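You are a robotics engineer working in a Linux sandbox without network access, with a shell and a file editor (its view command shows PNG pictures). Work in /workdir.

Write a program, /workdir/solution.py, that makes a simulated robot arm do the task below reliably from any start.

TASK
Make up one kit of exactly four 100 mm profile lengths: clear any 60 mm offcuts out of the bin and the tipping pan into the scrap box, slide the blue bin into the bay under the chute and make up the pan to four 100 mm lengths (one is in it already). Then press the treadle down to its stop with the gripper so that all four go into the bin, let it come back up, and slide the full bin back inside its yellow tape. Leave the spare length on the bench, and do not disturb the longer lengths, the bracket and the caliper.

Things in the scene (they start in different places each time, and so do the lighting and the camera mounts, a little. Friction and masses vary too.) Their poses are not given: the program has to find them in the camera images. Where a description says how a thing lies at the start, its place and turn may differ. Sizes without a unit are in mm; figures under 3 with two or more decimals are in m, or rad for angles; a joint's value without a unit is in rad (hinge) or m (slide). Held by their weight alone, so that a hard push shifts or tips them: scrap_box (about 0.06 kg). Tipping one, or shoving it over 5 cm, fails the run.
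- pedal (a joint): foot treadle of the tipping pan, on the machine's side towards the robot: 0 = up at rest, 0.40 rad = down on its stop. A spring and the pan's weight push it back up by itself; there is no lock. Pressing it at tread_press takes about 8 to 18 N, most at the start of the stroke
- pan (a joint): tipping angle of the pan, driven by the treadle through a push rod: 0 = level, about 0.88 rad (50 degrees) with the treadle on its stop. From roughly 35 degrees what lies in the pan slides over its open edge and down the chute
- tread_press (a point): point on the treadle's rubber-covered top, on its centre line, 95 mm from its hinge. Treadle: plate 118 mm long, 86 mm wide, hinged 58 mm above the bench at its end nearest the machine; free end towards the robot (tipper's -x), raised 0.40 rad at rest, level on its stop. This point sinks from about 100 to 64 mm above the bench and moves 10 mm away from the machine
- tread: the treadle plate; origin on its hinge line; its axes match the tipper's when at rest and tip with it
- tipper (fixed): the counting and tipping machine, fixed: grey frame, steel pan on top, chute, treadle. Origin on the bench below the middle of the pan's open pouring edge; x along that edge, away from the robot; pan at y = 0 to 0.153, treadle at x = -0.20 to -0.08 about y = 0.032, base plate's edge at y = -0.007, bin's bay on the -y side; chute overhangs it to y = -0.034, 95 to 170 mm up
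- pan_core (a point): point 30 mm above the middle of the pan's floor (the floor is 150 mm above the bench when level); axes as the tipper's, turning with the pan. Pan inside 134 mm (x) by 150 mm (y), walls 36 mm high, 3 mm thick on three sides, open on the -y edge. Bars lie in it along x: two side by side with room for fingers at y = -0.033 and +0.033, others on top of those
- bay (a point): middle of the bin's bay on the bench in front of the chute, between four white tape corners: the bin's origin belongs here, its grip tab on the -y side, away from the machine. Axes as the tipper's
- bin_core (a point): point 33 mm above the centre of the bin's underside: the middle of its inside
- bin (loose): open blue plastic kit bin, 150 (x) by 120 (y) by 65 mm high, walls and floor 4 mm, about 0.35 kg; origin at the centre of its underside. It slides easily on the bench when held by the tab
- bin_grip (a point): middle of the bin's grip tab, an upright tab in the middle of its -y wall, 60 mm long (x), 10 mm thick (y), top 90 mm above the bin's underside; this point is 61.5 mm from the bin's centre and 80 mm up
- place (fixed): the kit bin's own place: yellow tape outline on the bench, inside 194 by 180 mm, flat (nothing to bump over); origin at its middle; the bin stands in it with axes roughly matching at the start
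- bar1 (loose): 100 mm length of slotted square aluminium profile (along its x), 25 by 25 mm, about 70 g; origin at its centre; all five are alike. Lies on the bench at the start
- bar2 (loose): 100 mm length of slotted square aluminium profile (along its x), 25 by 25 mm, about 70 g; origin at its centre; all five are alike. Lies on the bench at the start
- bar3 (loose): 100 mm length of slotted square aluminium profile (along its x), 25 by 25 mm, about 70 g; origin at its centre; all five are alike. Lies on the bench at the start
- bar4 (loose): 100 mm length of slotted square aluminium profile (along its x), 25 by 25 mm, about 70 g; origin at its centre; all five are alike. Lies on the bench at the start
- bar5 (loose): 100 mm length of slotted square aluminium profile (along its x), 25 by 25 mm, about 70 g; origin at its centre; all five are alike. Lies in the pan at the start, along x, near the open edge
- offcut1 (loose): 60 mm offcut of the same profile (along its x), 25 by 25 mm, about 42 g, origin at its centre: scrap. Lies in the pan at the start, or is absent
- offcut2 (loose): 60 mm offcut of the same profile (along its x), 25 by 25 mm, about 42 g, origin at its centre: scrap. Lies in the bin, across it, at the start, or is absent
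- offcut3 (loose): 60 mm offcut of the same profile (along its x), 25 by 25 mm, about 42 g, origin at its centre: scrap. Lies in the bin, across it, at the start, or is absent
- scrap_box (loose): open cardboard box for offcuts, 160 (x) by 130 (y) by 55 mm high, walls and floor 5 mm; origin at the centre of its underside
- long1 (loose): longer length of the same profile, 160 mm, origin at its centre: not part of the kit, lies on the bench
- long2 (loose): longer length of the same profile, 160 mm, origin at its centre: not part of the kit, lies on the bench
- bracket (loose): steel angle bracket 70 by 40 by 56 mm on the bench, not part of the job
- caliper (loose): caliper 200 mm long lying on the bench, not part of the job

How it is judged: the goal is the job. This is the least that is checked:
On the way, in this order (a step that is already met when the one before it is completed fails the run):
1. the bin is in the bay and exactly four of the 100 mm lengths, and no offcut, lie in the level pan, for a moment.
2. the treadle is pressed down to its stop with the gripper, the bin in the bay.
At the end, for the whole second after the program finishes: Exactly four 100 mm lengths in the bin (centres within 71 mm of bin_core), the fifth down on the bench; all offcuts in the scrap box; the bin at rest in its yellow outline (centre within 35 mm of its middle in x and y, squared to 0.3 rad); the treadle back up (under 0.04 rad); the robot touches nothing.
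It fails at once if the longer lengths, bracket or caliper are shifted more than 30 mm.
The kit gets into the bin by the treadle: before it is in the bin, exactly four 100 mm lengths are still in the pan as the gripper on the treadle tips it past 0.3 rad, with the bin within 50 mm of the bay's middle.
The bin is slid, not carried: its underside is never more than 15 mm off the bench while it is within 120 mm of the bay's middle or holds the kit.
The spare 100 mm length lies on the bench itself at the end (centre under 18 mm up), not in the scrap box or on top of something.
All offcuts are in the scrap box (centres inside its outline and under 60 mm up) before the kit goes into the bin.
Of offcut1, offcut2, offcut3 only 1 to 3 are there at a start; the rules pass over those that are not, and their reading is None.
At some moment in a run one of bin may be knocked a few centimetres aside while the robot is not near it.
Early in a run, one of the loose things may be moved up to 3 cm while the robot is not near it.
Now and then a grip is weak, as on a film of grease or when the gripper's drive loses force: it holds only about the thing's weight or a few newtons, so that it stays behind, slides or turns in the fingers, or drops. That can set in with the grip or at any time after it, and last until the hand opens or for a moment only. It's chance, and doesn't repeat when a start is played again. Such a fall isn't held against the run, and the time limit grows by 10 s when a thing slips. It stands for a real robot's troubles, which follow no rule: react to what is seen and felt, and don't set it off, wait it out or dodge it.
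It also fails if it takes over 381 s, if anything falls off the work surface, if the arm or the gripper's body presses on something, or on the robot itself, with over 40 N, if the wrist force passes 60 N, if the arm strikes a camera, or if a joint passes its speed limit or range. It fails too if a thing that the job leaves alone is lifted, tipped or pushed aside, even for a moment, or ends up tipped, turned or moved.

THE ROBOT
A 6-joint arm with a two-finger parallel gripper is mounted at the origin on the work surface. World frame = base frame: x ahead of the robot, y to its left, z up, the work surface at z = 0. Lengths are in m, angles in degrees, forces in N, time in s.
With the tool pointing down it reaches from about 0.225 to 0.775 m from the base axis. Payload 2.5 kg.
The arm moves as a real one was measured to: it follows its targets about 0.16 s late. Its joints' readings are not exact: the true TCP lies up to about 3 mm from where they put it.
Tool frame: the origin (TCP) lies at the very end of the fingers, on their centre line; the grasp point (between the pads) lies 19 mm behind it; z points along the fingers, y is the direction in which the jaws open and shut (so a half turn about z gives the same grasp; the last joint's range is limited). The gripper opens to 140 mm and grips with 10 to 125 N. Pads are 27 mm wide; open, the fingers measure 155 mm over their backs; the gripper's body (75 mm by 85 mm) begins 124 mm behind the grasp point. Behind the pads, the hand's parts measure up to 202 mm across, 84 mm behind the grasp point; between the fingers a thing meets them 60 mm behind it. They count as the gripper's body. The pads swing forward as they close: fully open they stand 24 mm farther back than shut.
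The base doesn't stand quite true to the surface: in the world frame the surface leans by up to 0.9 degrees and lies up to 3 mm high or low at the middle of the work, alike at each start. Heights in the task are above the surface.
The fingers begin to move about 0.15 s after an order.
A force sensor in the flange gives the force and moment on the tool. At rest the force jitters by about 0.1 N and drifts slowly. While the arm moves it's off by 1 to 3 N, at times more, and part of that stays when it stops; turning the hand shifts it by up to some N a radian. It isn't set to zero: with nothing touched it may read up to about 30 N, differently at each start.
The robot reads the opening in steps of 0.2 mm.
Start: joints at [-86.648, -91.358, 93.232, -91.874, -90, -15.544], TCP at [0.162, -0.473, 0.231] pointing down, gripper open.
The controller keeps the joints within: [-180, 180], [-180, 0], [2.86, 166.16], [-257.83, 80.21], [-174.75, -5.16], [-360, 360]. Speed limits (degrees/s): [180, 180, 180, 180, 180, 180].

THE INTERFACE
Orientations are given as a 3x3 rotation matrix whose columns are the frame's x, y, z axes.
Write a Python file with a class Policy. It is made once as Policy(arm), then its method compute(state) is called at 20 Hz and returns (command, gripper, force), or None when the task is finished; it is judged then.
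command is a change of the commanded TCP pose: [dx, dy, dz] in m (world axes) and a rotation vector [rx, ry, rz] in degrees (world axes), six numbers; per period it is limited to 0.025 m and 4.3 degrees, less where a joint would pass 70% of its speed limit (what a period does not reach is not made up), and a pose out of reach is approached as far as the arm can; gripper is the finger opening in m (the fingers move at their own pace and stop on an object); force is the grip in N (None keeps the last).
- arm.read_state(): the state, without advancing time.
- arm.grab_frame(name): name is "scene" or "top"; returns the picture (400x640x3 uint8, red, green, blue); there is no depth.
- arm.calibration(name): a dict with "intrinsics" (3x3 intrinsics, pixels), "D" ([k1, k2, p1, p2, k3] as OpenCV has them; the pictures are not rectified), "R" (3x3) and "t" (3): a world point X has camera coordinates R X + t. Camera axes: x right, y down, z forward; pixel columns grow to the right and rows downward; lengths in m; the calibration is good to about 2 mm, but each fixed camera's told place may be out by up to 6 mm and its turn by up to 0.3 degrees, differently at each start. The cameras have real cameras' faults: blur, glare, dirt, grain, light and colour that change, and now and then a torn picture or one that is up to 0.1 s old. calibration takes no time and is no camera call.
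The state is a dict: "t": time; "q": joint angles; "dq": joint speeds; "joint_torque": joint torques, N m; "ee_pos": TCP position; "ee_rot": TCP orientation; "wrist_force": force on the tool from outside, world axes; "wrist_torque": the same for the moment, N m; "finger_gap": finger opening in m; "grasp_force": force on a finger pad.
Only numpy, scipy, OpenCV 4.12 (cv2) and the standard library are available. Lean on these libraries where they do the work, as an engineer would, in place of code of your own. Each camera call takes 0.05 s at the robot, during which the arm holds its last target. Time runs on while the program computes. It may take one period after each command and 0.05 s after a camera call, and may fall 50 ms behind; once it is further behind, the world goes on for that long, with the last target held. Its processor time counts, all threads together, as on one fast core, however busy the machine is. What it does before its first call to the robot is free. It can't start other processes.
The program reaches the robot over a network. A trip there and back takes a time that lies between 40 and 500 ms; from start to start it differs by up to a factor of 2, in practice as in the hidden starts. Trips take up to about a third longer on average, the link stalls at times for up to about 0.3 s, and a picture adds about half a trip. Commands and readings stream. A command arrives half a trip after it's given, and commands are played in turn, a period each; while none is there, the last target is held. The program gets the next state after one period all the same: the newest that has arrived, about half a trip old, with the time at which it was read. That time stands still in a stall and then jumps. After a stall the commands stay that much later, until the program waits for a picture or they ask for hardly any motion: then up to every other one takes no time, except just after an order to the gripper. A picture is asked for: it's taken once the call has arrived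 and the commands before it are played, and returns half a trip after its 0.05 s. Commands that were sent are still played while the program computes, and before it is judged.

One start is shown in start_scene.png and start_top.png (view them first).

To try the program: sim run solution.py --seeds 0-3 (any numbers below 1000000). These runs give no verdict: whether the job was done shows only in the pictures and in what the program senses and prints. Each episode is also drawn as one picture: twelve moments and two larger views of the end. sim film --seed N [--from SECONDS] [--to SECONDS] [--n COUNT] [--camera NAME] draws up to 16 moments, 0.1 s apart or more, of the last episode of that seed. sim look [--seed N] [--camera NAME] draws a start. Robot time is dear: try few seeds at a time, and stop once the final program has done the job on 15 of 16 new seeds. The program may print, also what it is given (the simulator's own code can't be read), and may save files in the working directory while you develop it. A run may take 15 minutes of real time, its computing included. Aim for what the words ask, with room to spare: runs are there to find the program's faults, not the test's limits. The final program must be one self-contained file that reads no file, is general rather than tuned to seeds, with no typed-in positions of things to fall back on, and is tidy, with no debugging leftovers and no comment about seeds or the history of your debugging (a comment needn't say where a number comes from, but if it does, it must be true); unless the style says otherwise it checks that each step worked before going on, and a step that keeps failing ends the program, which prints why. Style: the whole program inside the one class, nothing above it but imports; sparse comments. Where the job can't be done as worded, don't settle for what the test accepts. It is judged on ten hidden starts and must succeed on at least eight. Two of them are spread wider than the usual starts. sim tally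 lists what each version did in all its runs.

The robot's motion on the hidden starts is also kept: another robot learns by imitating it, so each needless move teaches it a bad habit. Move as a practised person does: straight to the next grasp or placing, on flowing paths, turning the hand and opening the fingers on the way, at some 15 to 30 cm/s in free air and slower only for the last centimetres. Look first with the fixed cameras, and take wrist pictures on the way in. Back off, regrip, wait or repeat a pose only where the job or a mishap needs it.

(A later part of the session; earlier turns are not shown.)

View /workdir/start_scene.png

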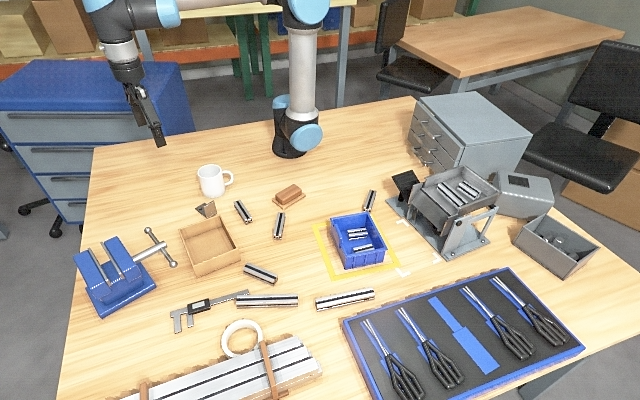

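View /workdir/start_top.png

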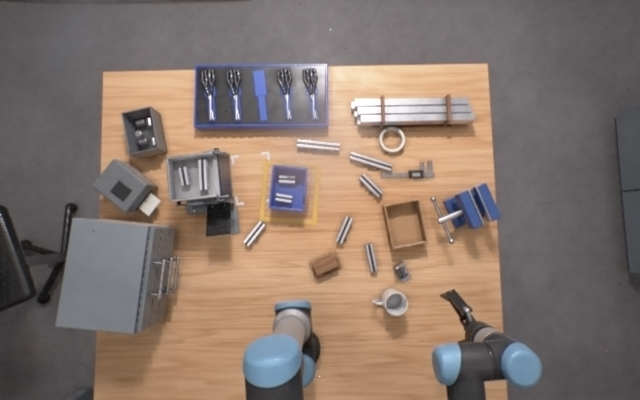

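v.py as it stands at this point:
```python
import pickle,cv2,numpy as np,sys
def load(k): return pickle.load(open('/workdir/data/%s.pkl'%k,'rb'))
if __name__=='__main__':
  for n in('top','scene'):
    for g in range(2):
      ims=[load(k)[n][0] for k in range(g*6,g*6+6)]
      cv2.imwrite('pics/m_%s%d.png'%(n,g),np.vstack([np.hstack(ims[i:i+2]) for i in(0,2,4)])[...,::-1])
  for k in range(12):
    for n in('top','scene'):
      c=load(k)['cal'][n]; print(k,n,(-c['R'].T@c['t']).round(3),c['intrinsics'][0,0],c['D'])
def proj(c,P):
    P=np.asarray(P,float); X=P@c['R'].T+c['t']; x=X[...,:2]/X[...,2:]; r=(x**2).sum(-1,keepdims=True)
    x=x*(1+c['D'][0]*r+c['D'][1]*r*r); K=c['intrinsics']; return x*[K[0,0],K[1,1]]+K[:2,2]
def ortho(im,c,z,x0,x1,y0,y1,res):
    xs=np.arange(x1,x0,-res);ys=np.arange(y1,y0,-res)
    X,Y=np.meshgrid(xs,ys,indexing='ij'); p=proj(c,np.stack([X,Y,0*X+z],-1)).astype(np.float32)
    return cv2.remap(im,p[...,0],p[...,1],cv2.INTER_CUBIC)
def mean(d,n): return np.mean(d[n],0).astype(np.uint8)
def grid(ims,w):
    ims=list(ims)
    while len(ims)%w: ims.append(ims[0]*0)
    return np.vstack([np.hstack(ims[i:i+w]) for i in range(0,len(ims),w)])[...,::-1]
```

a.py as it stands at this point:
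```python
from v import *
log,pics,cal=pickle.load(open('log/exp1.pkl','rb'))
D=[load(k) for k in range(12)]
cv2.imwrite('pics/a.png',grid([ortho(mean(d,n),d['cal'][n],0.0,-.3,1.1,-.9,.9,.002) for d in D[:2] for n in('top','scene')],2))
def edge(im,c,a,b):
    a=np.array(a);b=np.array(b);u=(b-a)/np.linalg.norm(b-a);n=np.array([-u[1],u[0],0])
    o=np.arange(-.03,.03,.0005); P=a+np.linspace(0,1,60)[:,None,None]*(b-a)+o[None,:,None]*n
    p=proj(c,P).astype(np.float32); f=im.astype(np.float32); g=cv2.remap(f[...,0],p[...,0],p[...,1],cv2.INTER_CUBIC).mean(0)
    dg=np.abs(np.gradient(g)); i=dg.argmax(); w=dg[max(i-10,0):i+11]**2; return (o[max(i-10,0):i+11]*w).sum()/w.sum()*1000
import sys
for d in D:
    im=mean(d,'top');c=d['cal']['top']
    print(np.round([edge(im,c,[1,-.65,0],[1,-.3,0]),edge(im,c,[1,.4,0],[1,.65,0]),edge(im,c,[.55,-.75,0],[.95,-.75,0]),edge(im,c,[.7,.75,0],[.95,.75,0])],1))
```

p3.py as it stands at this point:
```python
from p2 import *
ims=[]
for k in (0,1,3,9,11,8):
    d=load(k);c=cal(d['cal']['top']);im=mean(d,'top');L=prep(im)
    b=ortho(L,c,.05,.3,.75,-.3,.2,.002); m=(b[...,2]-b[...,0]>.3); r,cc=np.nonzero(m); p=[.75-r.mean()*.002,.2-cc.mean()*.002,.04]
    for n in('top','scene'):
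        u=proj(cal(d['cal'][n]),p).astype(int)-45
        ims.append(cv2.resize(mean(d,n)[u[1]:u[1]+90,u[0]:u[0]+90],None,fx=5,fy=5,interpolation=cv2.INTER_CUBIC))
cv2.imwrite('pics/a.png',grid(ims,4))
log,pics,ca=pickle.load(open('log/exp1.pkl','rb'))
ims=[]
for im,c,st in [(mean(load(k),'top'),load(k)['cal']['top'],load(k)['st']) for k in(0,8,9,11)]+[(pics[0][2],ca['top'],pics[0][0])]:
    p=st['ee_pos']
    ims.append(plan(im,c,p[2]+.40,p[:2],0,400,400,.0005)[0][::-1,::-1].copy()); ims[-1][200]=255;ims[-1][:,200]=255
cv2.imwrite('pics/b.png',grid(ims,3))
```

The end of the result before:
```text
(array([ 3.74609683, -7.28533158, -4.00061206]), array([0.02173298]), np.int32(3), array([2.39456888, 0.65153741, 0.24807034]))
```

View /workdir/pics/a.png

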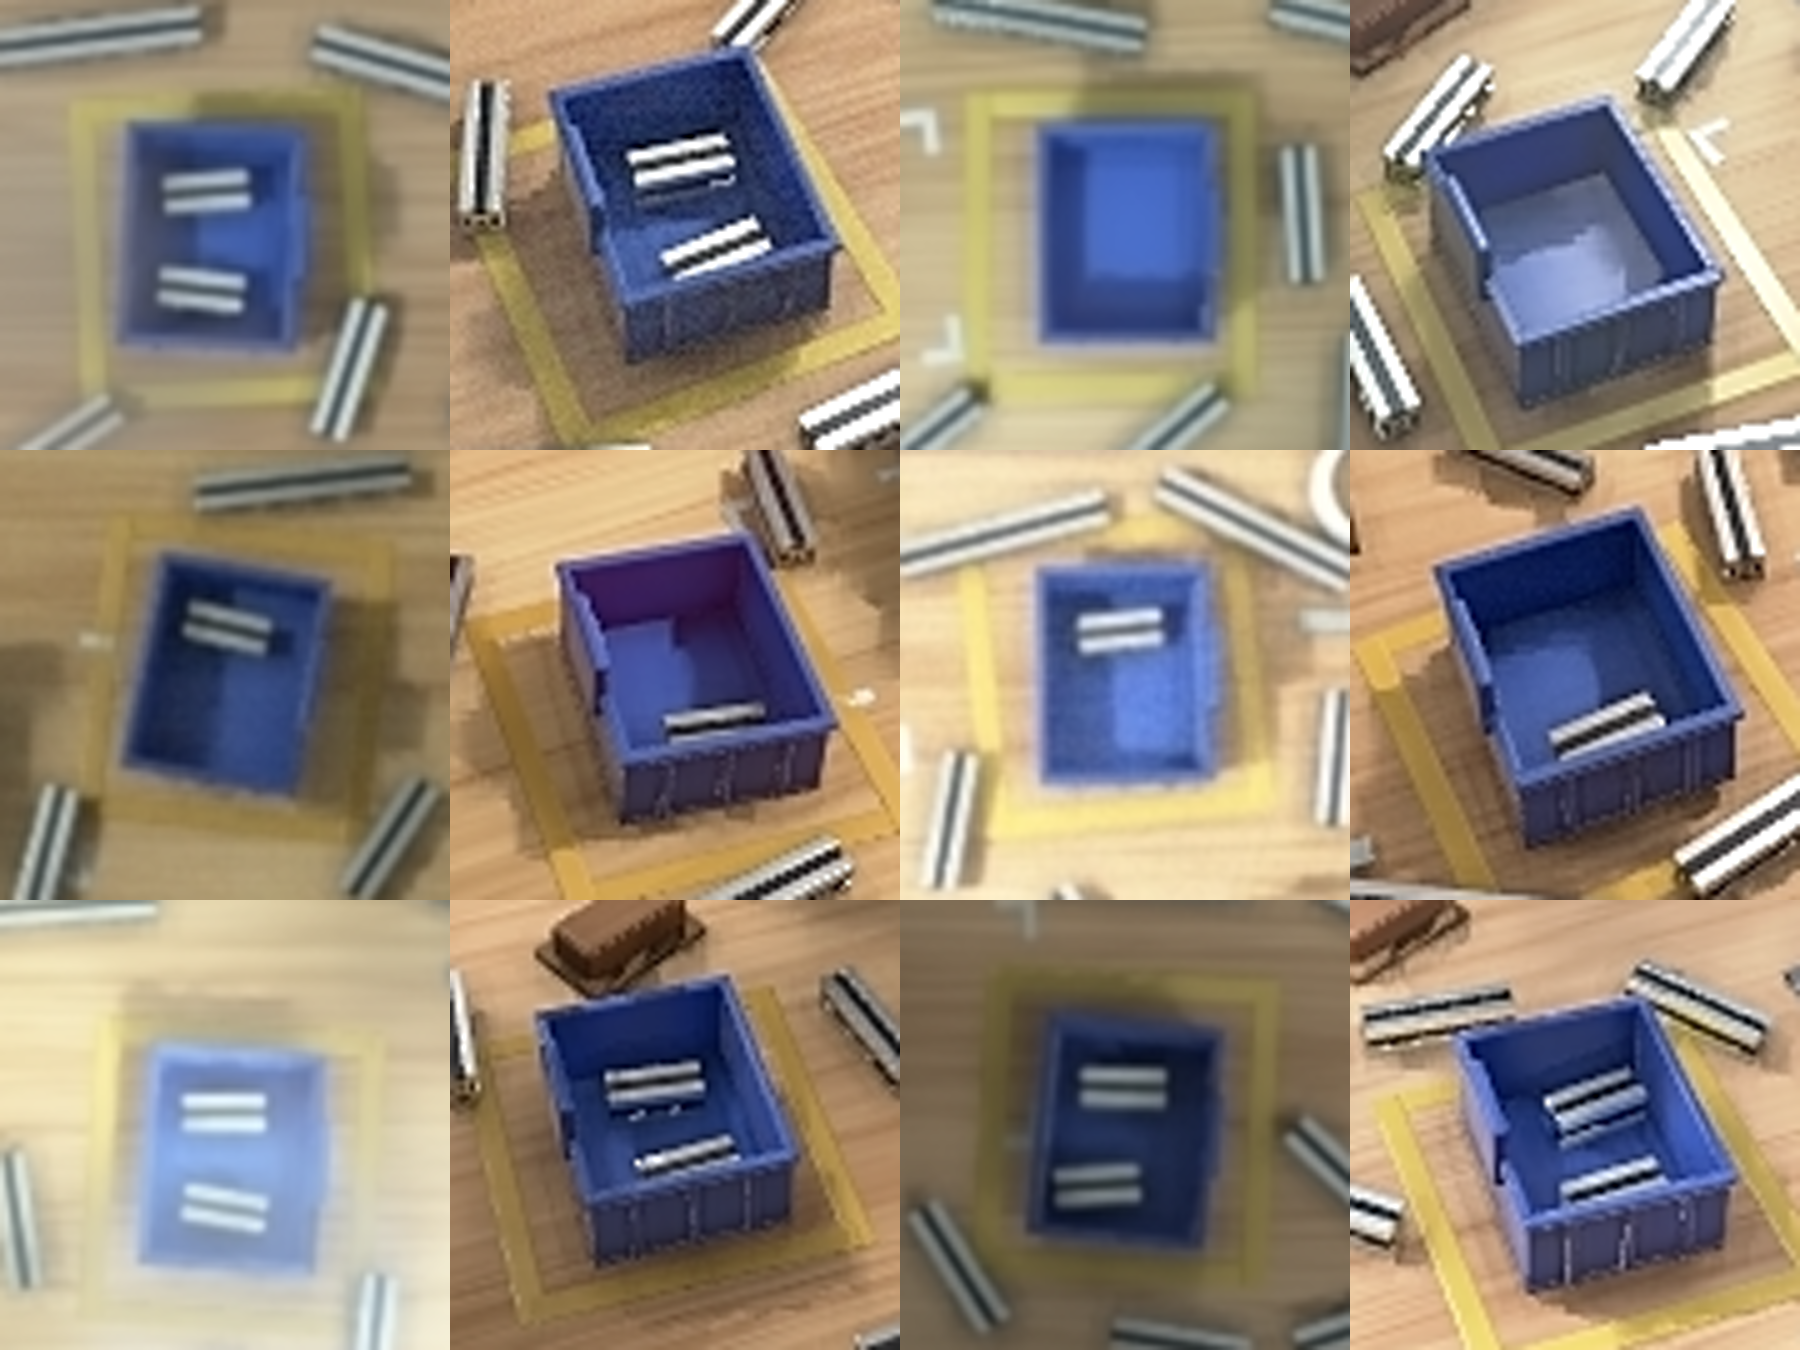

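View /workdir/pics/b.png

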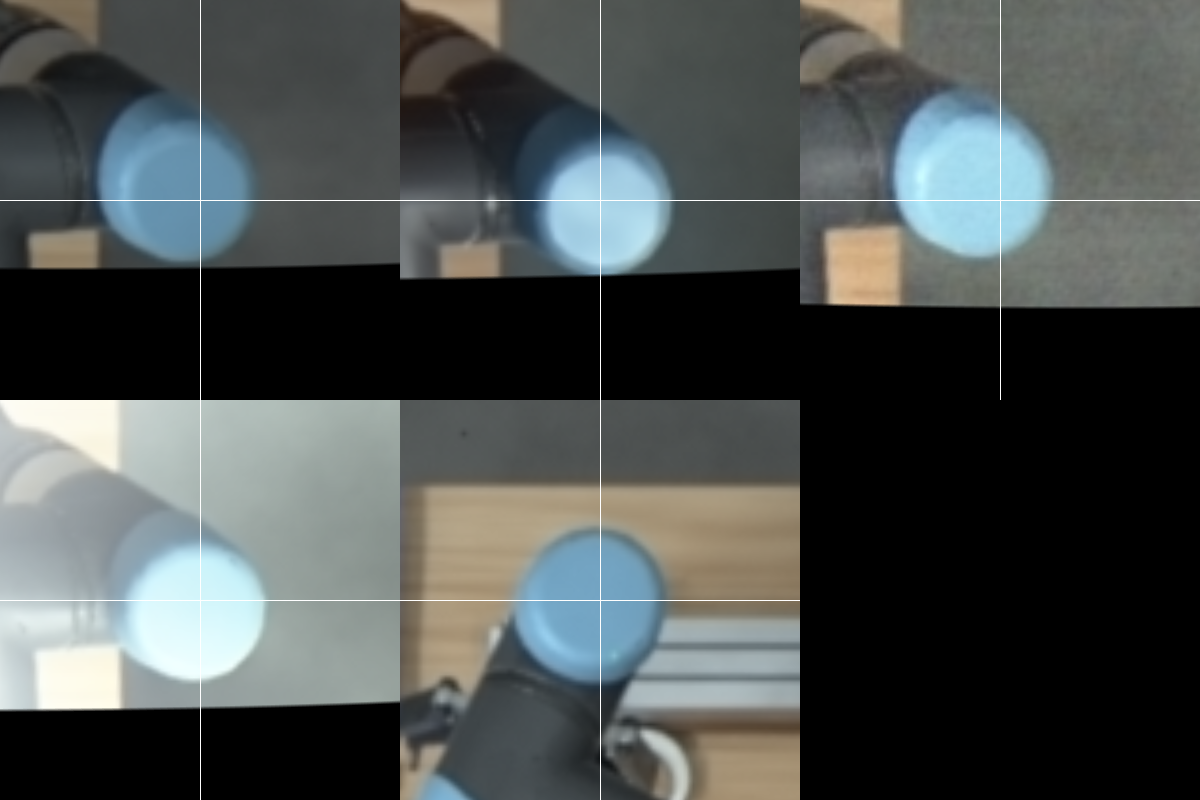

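```bash
cd /workdir; cat > a.py <<'E'
from v import *
R=[]
for k in range(12):
    d=load(k)
    for n in('top','scene'):
        F=[cv2.GaussianBlur(np.log(f.mean(2)+12.),(0,0),1) for f in d[n]];F=[f-cv2.GaussianBlur(f,(0,0),5) for f in F];m=np.median(F,0)
        for i,f in enumerate(F):
            e=np.abs(f-m);R.append(((e>.08).mean(),k,n,i,e))
R.sort(key=lambda r:-r[0]);print([(round(r[0],4),)+r[1:4] for r in R[:8]])
cv2.imwrite('pics/a.png',grid(sum([[load(r[1])[r[2]][r[3]],np.dstack([(r[4]*1000).clip(0,255).astype(np.uint8)]*3)] for r in R[:3]],[]),2))
E
python3 a.py
```

View /workdir/pics/a.png

```text
[(np.float64(0.0729), 5, 'scene', 0), (np.float64(0.0723), 5, 'scene', 1), (np.float64(0.0714), 5, 'scene', 2), (np.float64(0.0342), 0, 'scene', 2), (np.float64(0.0328), 0, 'scene', 1), (np.float64(0.032), 0, 'scene', 0), (np.float64(0.008), 6, 'scene', 2), (np.float64(0.007), 6, 'scene', 0)]
```

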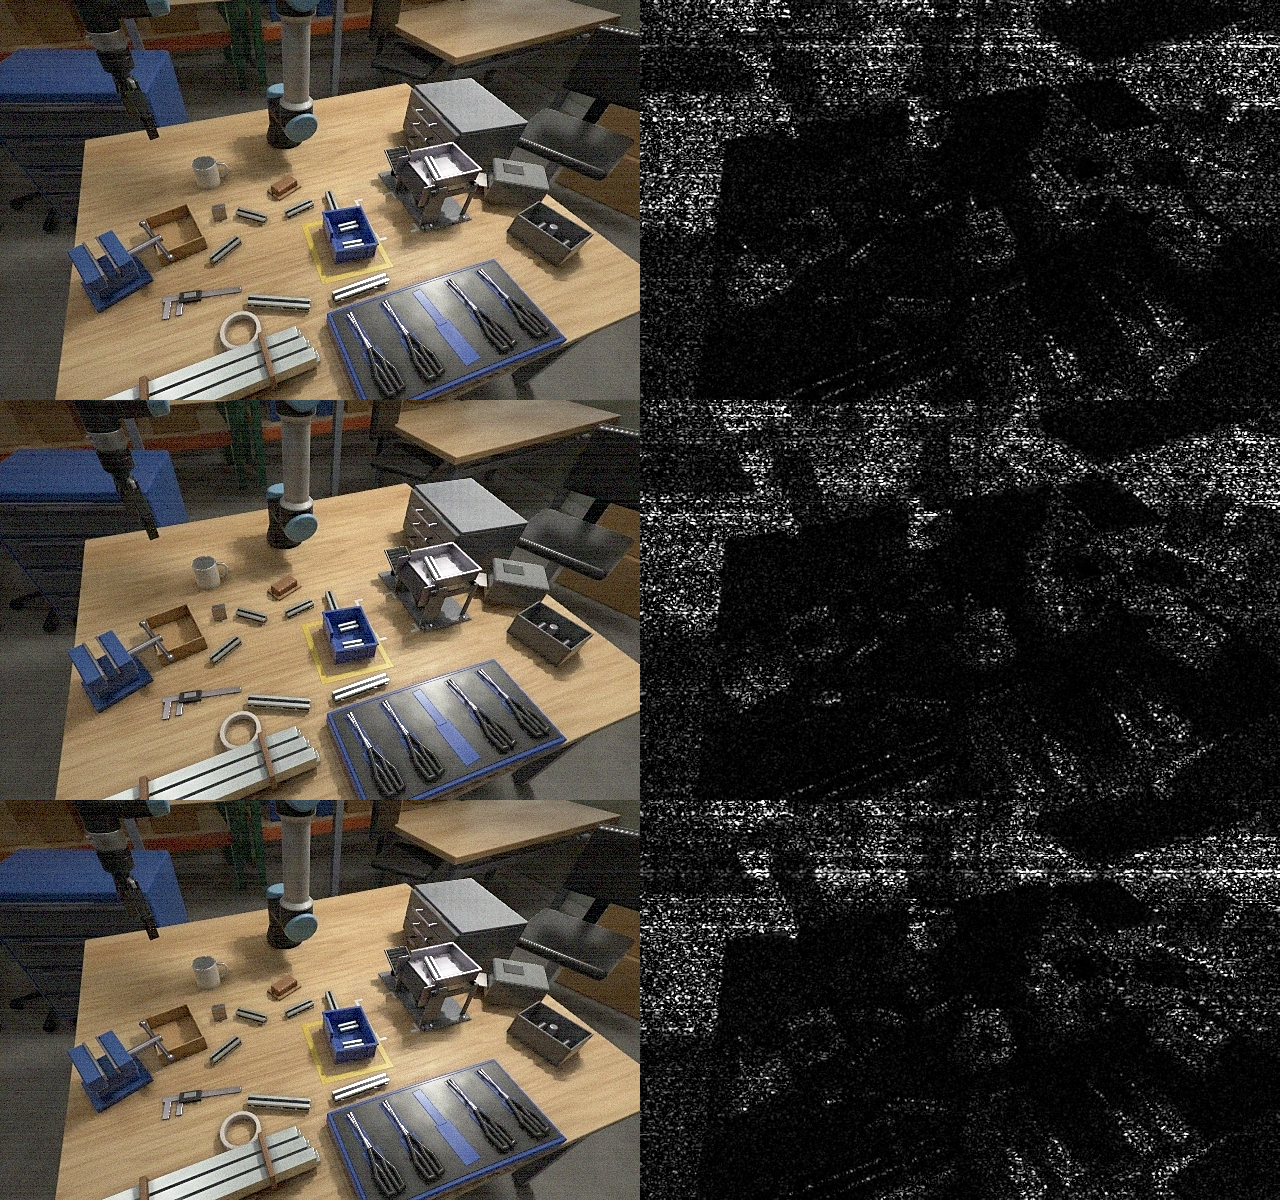

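```bash
cd /workdir; cat > see.py <<'E'
from types import SimpleNamespace

import cv2
import numpy as np
from scipy.optimize import least_squares
from scipy.spatial.transform import Rotation


class Policy:
    """Makes up a kit of four profile lengths with the tipping machine.

    Poses are (x, y, yaw) in the bench's frame as the top camera sees it; heights are above the bench.
    """

    # The bench's plane in the robot's frame, measured by touching it.
    LEAN = Rotation.from_rotvec([-0.0040, 0.0073, 0]).as_matrix()
    BENCH = np.array([0, 0, 0.0037])

    SIDE = 0.025
    OFFCUT, BAR, LONG = 0.06, 0.10, 0.16
    FLOOR = {"bench": 0.0, "bin": 0.004, "box": 0.005, "pan": 0.150}
    BAY = np.array([0, -0.086, 0])
    CAP_HEIGHT, CAP_RADIUS = 0.385, 0.038
    COLOUR = np.eye(3) / np.sqrt(3)
    BLUE = np.array([[-1.0], [0], [1]])

    def __init__(self, arm):
        cv2.setNumThreads(1)
        self.arm = arm
        self.state = arm.read_state()
        self.cams = {}
        for name in ("top", "scene"):
            c = arm.calibration(name)
            R = np.array(c["R"])
            self.cams[name] = SimpleNamespace(K=np.array(c["intrinsics"]), D=np.array(c["D"]),
                                              R=R @ self.LEAN, t=c["t"] + R @ self.BENCH)
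        self.top, self.scene = self.cams["top"], self.cams["scene"]
        self.tipper = self.bin = self.box = self.place = None
        self.parts = []

    # ---- geometry

    @staticmethod
    def put(points, pose):
        """Points given in the frame of a pose (or of each of many poses), in the bench's frame."""
        points, pose = np.asarray(points, float), np.asarray(pose, float)
        x, y, yaw = (pose[..., i].reshape(pose.shape[:-1] + (1,) * (points.ndim - 1)) for i in range(3))
        c, s = np.cos(yaw), np.sin(yaw)
        u, v = points[..., 0], points[..., 1]
        return np.stack(np.broadcast_arrays(x + c * u - s * v, y + s * u + c * v, points[..., 2]), -1)

    def compose(self, frame, local):
        return self.put(local, frame) + [0, 0, frame[2]]

    def relative(self, frame, pose):
        return self.put(np.asarray(pose) - frame, [0, 0, -frame[2]])

    @staticmethod
    def half_turn(angle):
        return (angle + np.pi / 2) % np.pi - np.pi / 2

    @staticmethod
    def grid(*axes):
        return np.stack(np.meshgrid(*axes, indexing="ij"), -1).reshape(-1, len(axes))

    @staticmethod
    def rectangle(hx, hy, z, y=0.0):
        return np.array([(-hx, y - hy, z), (-hx, y + hy, z), (hx, y + hy, z), (hx, y - hy, z)])

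    @staticmethod
    def edges(points, closed=True):
        pairs = np.stack([points, np.roll(points, -1, 0)], 1)
        return pairs if closed else pairs[:-1]

    # ---- cameras

    @staticmethod
    def project(cam, points):
        p = points @ cam.R.T + cam.t
        p = p[..., :2] / p[..., 2:]
        r2 = p[..., :1] ** 2 + p[..., 1:] ** 2
        return p * (1 + r2 * (cam.D[0] + r2 * cam.D[1])) * np.diag(cam.K)[:2] + cam.K[:2, 2]

    def along_ray(self, point, z):
        """The point at height z that the top camera sees in line with the given one."""
        eye = -self.top.R.T @ self.top.t
        return eye + (point - eye) * (z - eye[2]) / (point[2] - eye[2])

    @staticmethod
    def sample(image, pixels):
        flat = pixels.astype(np.float32).reshape(len(pixels), -1, 2)
        values = cv2.remap(image, flat, None, cv2.INTER_LINEAR, borderMode=cv2.BORDER_REPLICATE)
        return values.reshape(pixels.shape[:-1] + image.shape[2:])

    def plan_view(self, image, frame, half_x, half_y, z, step):
        xs, ys = (np.arange(-round(h / step), round(h / step) + 1) * step for h in (half_x, half_y))
        points = self.put(self.grid(xs, ys, [z]).reshape(len(xs), len(ys), 3), frame)
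        return self.sample(image, self.project(self.top, points)), points

    def photograph(self, *names):
        for name in names:
            cam = self.cams[name]
            picture = self.arm.grab_frame(name).astype(np.float32)
            cam.colour = np.log(picture + 12)
            cam.grey = np.log(picture @ np.float32([0.2, 0.4, 0.4]) + 12)
        self.state = self.arm.read_state()
        for name in names:
            self.cams[name].clear = self.clear_of_arm(self.cams[name])

    def clear_of_arm(self, cam):
        """1 where the arm does not cover the picture."""
        q = np.radians(self.state["q"])
        out, left, up = Rotation.from_euler("z", q[0]).as_matrix().T
        shoulder = 0.1625 * up
        elbow = shoulder + 0.425 * (np.cos(q[1]) * out - np.sin(q[1]) * up)
        wrist = elbow + 0.3922 * (np.cos(q[1] + q[2]) * out - np.sin(q[1] + q[2]) * up)
        tip, jaw = self.state["ee_pos"], self.state["ee_rot"][:, 1]
        limbs = [(shoulder + 0.138 * left, elbow + 0.138 * left, 0.06), (elbow - 0.02 * left, elbow + 0.16 * left, 0.06),
                 (elbow, wrist, 0.045), (wrist - 0.02 * left, wrist + 0.133 * left, 0.045),
                 (wrist + 0.133 * left - 0.02 * out, tip + 0.344 * up, 0.045), (tip + 0.36 * up, tip + 0.17 * up, 0.045)]
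        for side in (jaw, -jaw):
            finger = tip + side * (self.state["finger_gap"] / 2 + 0.005)
            limbs += [(finger + 0.005 * up, finger + 0.08 * up, 0.012),
                      (finger + 0.012 * side + 0.09 * up, tip + 0.045 * side + 0.17 * up, 0.02)]
        clear = np.ones(cam.grey.shape, np.float32)
        for a, b, radius in limbs:
            points = (np.linspace(a, b, 16) - self.BENCH) @ self.LEAN
            radii = radius * cam.K[0, 0] / (points @ cam.R[2] + cam.t[2]) + 3
            for pixel, r in zip(self.project(cam, points), radii):
                cv2.circle(clear, (int(pixel[0]), int(pixel[1])), int(r), 0, -1)
        return clear

    def nudged(self, cam, change):
        turn = Rotation.from_rotvec(change[:3]).as_matrix()
        return SimpleNamespace(K=cam.K, D=cam.D, R=turn @ cam.R, t=turn @ cam.t + change[3:])

    def adjusted(self, cam, points, pixels, noise, slack):
        """The camera moved, within its tolerance, so that it sees the points at the pixels."""
        spread = slack * np.repeat([0.0025, 0.003], 3)

        def residuals(x):
            return np.r_[(self.project(self.nudged(cam, x * spread), points) - pixels).ravel() / noise, x]
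        return self.nudged(cam, least_squares(residuals, np.zeros(6), loss="soft_l1", f_scale=2).x * spread)

    # ---- fitting outlines

    def outline(self, thing, cam, pose):
        """The edges of a thing that a camera sees, in the thing's own frame."""
        if thing == "tipper":
            rim = [self.edges(self.rectangle(0.067 + d, 0.07 + d / 2, 0.187, 0.08 + d / 2), False) for d in (0, 0.008)]
            tread = self.edges(np.array([(-0.1, -0.011, 0.07), (-0.193, -0.011, 0.109), (-0.193, 0.075, 0.109),
                                         (-0.1, 0.075, 0.07)]), False)
            lip = [[(-0.06, 0, 0.15), (0.06, 0, 0.15)]]
            if cam is self.top:
                return np.concatenate(rim + [tread, lip])
            base = self.edges(np.array([(-0.04, -0.007, 0), (0.106, -0.007, 0), (0.106, 0.17, 0)]), False)
            return np.concatenate(rim + [tread[:2], lip, base])
        if thing == "box":
            rims = [self.edges(self.rectangle(0.08 - d, 0.065 - d, 0.055)) for d in (0, 0.006)]
            return np.concatenate(rims)
        if thing == "bin":
            corners = np.r_[self.rectangle(0.078, 0.062, 0.065, 0.001), self.rectangle(0.075, 0.06, 0)]
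            hull = cv2.convexHull(self.project(cam, self.put(corners, pose)).astype(np.float32), returnPoints=False)
            return self.edges(corners[hull[:, 0]])
        raise ValueError(thing)

    def edge_scorer(self, cam, model, pose, tint):
        """A function that rates poses by the contrast along the model's edges, and the share of them in view."""
        along = np.linspace(0.1, 0.9, 12)[:, None]

        def trace(poses):
            ends = self.project(cam, self.put(model, poses))
            run = ends[:, :, 1:] - ends[:, :, :1]
            return ends[:, :, :1] + run * along, 0.8 * run[..., ::-1] * [1, -1] / np.linalg.norm(run, axis=-1, keepdims=True)

        line = trace(pose[None])[0][0]
        weight = self.sample(cam.clear, line) * np.linalg.norm(line[:, -1] - line[:, 0], axis=-1)[:, None]
        total = weight.sum(1) + 1e-6

        def score(poses):
            line, across = trace(poses)
            step = self.sample(cam.colour, line + across) - self.sample(cam.colour, line - across)
            contrast = np.linalg.norm(np.einsum("psnc,sn->psc", step, weight) @ tint, axis=-1) / total
            return np.log1p(contrast / 0.06) @ total / total.sum()
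        return score, self.sample(cam.clear, line).mean()

    def climb(self, score, pose, step, turn=8):
        """Coarse-to-fine search for the best pose within some four steps."""
        moves = self.grid(*[np.arange(-2, 3)] * 3) * [1, 1, turn]
        while step > 0.0004:
            poses = pose + moves * step
            scores = score(poses)
            pose, step = poses[scores.argmax()], step / 2
        return pose, scores.max()

    def fit(self, thing, cam, pose, step=0.004):
        tint = self.BLUE if thing == "bin" else self.COLOUR
        score, share = self.edge_scorer(cam, self.outline(thing, cam, pose), pose, tint)
        return (*self.climb(score, pose, step), share)

    def rectangles(self, half_x, half_y, z, turns, tint, count):
        """The likeliest poses within reach of a level rectangle at height z."""
        step, found = 0.005, []
        for yaw in turns:
            view, points = self.plan_view(self.top.colour, [0.5, 0, yaw], 0.45, 0.68, z, step)
            view = view @ tint.astype(np.float32)
            total = 0
            for axis, half, other in ((0, half_x, half_y), (1, half_y, half_x)):
                n = int(1.7 * other / step) | 1
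                mid = cv2.blur(view, (1, n) if axis else (n, 1)).reshape(view.shape)
                before, after = np.roll(mid, 1, axis), np.roll(mid, -1, axis)
                energy = np.sqrt(((before - after) ** 2 + (2 * mid - before - after) ** 2) @ np.ones(view.shape[2], np.float32))
                energy = np.log(energy + 0.04)
                total = total + np.roll(energy, round(half / step), axis) + np.roll(energy, -round(half / step), axis)
            peaks = (total == cv2.dilate(total, np.ones((7, 7)))) & self.in_reach(points)
            found += [(s, p[0], p[1], yaw) for s, p in zip(total[peaks], points[peaks])]
        best = []
        for _, *pose in sorted(found, reverse=True):
            if len(best) < count and all(np.hypot(pose[0] - p[0], pose[1] - p[1]) > 0.015 for p in best):
                best.append(np.array(pose))
        return best

    @staticmethod
    def in_reach(points):
        radius = np.hypot(points[..., 0], points[..., 1])
        return (radius > 0.22) & (radius < 0.82) & (points[..., 0] > 0.1)

    def blueness(self, points):
        """How much bluer than the bench's wood the top picture is at the points."""
        wood = np.median(self.plan_view(self.top.colour, [0.45, 0, 0], 0.3, 0.5, 0, 0.02)[0] @ self.BLUE)
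        return (self.sample(self.top.colour, self.project(self.top, points)) @ self.BLUE)[..., 0] - wood

    def inside_blueness(self, pose, z):
        return np.median(self.blueness(self.put(self.grid(*[np.linspace(-0.05, 0.05, 9)] * 2, [z])[None], pose)))

    def find_tipper(self):
        rims = self.rectangles(0.071, 0.077, 0.187, np.arange(-0.6, 0.61, 0.1), self.COLOUR, 10)
        fits = [self.fit("tipper", self.top, self.compose(p, [0, -0.077, 0]), 0.006) for p in rims]
        print('tipper',np.round([f[1] for f in fits],2))
        return max(fits, key=lambda f: f[1])[0]

    def find_bin(self):
        rims = self.rectangles(0.078, 0.062, 0.065, np.arange(-0.7, 0.71, 0.14), self.BLUE, 4)
        fits = [self.fit("bin", self.top, p) for p in rims]
        print('bin',np.round([(f[1],self.inside_blueness(f[0],.03)) for f in fits],2).tolist())
        return max(fits, key=lambda f: f[1])[0]

    def find_box(self):
        rims = self.rectangles(0.078, 0.063, 0.055, np.arange(-1.5, 1.6, 0.125), self.COLOUR, 40)
        rims = [p for p in rims if self.inside_blueness(p, 0.03) < 0.15][:8]
        fits = [self.fit("box", self.top, p) for p in rims]
        print('box',np.round([(f[1],self.fit("box",self.scene,f[0])[1],self.inside_blueness(f[0],.03)) for f in fits],2).tolist())
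        return max(fits, key=lambda f: f[1])[0]

    def find_place(self):
        """The yellow outline, which lies around the bin at the start."""
        yellow = self.top.colour @ np.float32([0.3, 0.7, -1])
        rings = np.array([np.linspace(*np.moveaxis(self.edges(self.rectangle(0.097 + d, 0.09 + d, 0)), 1, 0), 12, axis=1)
                          for d in (-0.007, 0.008, 0.023)])

        def score(poses):
            inner, tape, outer = np.moveaxis(self.sample(yellow, self.project(self.top, self.put(rings, poses))), 1, 0)
            return np.clip(tape - np.maximum(inner, outer), -0.05, 0.2).mean((1, 2))
        poses = self.bin + self.grid(*[np.arange(-0.06, 0.061, 0.006)] * 2, np.arange(-0.36, 0.37, 0.06))
        r=self.climb(score, poses[score(poses).argmax()], 0.002);print('place',r[1].round(3),self.relative(r[0],self.bin).round(3))
        return r[0]

    # ---- finding lengths of profile by their dark slot

    def slot_depth(self, cam, poses, z, stations):
        """How much darker than both flanks the slot is, for each pose at each station along it."""
        probes = self.grid(stations, [-0.008, 0, 0.008], [-0.003, 0, 0.003])
        probes = np.c_[probes[:, 0] + probes[:, 2], probes[:, 1], np.full(len(probes), z)]
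        grey = self.sample(cam.grey, self.project(cam, self.put(probes, poses))).reshape(len(poses), -1, 3, 3).mean(3)
        return 0.7 * np.minimum(grey[..., 0], grey[..., 2]) + 0.15 * (grey[..., 0] + grey[..., 2]) - grey[..., 1]

    def slot_score(self, cam, poses, z, length):
        return np.arcsinh(self.slot_depth(cam, poses, z, np.linspace(-0.4, 0.4, 7) * length) / 0.15).mean(1)

    def trace_slot(self, pose, z):
        """Pose, length and contrast of the slot that runs through a spot of the top picture."""
        stations, length = np.arange(-0.16, 0.161, 0.002), 0.04
        for _ in range(2):
            poses = self.compose(pose, self.grid([0], np.arange(-3, 3.1, 0.5) / 1000, np.arange(-6, 6.1) * 0.0008 / length))
            pose = poses[self.slot_score(self.top, poses, z, length).argmax()]
            depth = self.slot_depth(self.top, pose[None], z, stations)[0]
            contrast = np.median(depth[abs(stations) < 0.4 * length])
            faint = stations[depth < 0.4 * contrast]
            lo, hi = faint[faint < 0].max(initial=-0.16), faint[faint > 0].min(initial=0.16)
            pose, length = self.compose(pose, [(lo + hi) / 2, 0, 0]), max(hi - lo - 0.003, 0.02)
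        return pose, length, contrast

    def slot_spots(self):
        """Where the top picture has a dark line between two light ones, strongest first."""
        step = 0.0025
        view, points = self.plan_view(self.top.grey, [0.46, 0, 0], 0.36, 0.65, self.SIDE, step)
        turns, answers = np.arange(20) * np.pi / 20, []
        for yaw in turns:
            u, v, _ = self.put(self.grid(*[np.arange(-9, 10)] * 2, [0]), [0, 0, -yaw]).T
            line = (np.exp(-2 * v ** 2) * (abs(u) < 9)).reshape(19, 19)
            mid = cv2.filter2D(view, -1, line / line.sum())
            flanks = [cv2.warpAffine(mid, np.array([[1, 0, d * np.cos(yaw)], [0, 1, -d * np.sin(yaw)]]), mid.shape[::-1])
                      for d in (-3.3, 3.3)]
            answers.append(np.minimum(*flanks) - mid)
        best, turn = np.max(answers, 0), turns[np.argmax(answers, 0)]
        peaks = (best == cv2.dilate(best, np.ones((7, 7)))) & (best > 0.07) & self.in_reach(points)
        return np.c_[points[peaks][:, :2], turn[peaks]][np.argsort(-best[peaks])]

    def holder(self, point):
        """What lies under a point seen by the top camera."""
        for name, frame, half, mid in (("pan", self.tipper, (0.067, 0.077), 0.073), ("bin", self.bin, (0.075, 0.06), 0),
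                                       ("box", self.box, (0.08, 0.065), 0)):
            local = self.relative(frame, self.along_ray(point, self.FLOOR[name] + self.SIDE))
            if (abs(local[:2] - [0, mid]) < half).all():
                return name
        return "bench"

    def at_height(self, pose, z, new_z):
        return np.r_[self.along_ray(np.r_[pose[:2], z], new_z)[:2], pose[2]]

    def find_parts(self):
        parts, traced = [], []
        for spot in self.slot_spots()[:80]:
            where = self.holder(np.r_[spot[:2], self.SIDE])
            z = self.FLOOR[where] + self.SIDE
            if any((abs(self.relative(p, spot)[:2]) < [n / 2, 0.004]).all() for p, n in traced):
                continue
            pose, length, contrast = self.trace_slot(self.at_height(spot, self.SIDE, z), z)
            traced.append((self.at_height(pose, z, self.SIDE), length))
            nominal = min((self.OFFCUT, self.BAR, self.LONG), key=lambda n: abs(n - length))
            if abs(nominal-length)>.02: continue
            flanks = self.put(self.grid(np.linspace(-0.4, 0.4, 9) * nominal, [-0.008, 0.008], [z]).reshape(9, 2, 3), pose)
            blue = np.median(self.blueness(flanks), 0)
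            sc=[self.slot_score(self.scene,self.compose(self.at_height(pose,z,zz),self.grid([0],np.arange(-2,2.1)/1000,[0])),zz,nominal).max() for zz in (z,z+.025)]
            g=self.sample(self.top.grey,self.project(self.top,self.put(self.grid(np.linspace(-0.4, 0.4, 9) * nominal, [-0.008, 0.008,-.017,.017], [z]).reshape(9, 4, 3), pose))).mean(0)
            parts.append(SimpleNamespace(pose=pose, z=z, length=nominal, where=where,dbg=np.round([length*1000,contrast,*blue,*sc,g[0]-g[1],g[0]-g[2],g[1]-g[3]],2)))
        return parts

    def register_scene(self):
        """Brings the scene camera into agreement with the top one."""
        points, pixels = [], []
        for thing, pose, marks in (("tipper", self.tipper, [(0, 0.15, 0.18), (0.1, 0, 0.05), (-0.18, 0.03, 0.1)]),
                                   ("bin", self.bin, [(-0.05, 0, 0.04), (0.05, 0, 0.04)]),
                                   ("box", self.box, [(0, 0, 0.055)])):
            points += list(self.put(marks, pose))
            pixels += list(self.project(self.scene, self.put(marks, self.fit(thing, self.scene, pose, 0.008)[0])))
        moved = self.adjusted(self.scene, np.array(points), np.array(pixels), 0.4, 1.5)
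        print('reg',(self.project(moved,np.array(points))-pixels).round(1).ravel())
        self.scene.R, self.scene.t = moved.R, moved.t
E
cat > t1.py <<'E'
import sys,time,importlib
from v import *
from see import Policy
class Arm:
    def __init__(s,d,i=0): s.d=d;s.i=i
    def read_state(s): return s.d['st']
    def calibration(s,n): return s.d['cal'][n]
    def grab_frame(s,n): return s.d[n][s.i]
def draw(P,cam,im,k=3):
    z=cv2.resize(im,None,fx=k,fy=k,interpolation=cv2.INTER_CUBIC)
    def seg(E,col):
        for a,b in ((P.project(cam,E)+.5)*k-.5).round().astype(int): cv2.line(z,tuple(map(int,a)),tuple(map(int,b)),col,1)
    for t in('tipper','bin','box'):
        p=getattr(P,t); seg(P.put(P.outline(t,cam,p),p),(255,0,0))
    seg(P.put(P.edges(P.rectangle(.097,.09,0)),P.place),(0,255,0))
    for p in P.parts: seg(P.put(P.edges(P.rectangle(p.length/2,.0125,p.z)),p.pose),{.06:(255,0,255),.1:(0,255,0),.16:(0,255,255)}[p.length])
    if hasattr(cam,'clear'): z[cv2.Canny(cv2.resize((cam.clear*255).astype(np.uint8),None,fx=k,fy=k),50,100)>0]=(255,255,0)
    return z
if __name__=='__main__':
  ims=[];AV=[]
  for k in range(12):
    d=load(k);P=Policy(Arm(d));print('---',k);T=[time.time()]
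    P.photograph('top','scene')
    P.tipper=P.find_tipper();T+=[time.time()];P.bin=P.find_bin();T+=[time.time()];P.box=P.find_box();T+=[time.time()];P.place=P.find_place();T+=[time.time()]
    P.register_scene();T+=[time.time()];P.parts=P.find_parts();T+=[time.time()];print(np.diff(T).round(2))
    for p in P.parts: print(p.where,p.pose.round(3),p.dbg.tolist())
    ims.append(draw(P,P.top,d['top'][0],2)[220:620,250:1000])
    AV.append([P.plan_view(d['top'][0],f,.2,.2,z,.0005)[0][::-1,::-1][:800,:800] for f,z in((P.tipper,0),(P.tipper,.187),(P.bin,.065),(P.box,.055))])
  cv2.imwrite('pics/a.png',grid(ims,3))
  O=np.mean(AV,0).astype(np.uint8).copy()
  for o in O: o[::40,::5]=(255,0,0);o[::5,::40]=(255,0,0);o[400]=0;o[:,400]=0
  cv2.imwrite('pics/b.png',grid(O,2))
E
OPENBLAS_NUM_THREADS=1 python3 t1.py
```

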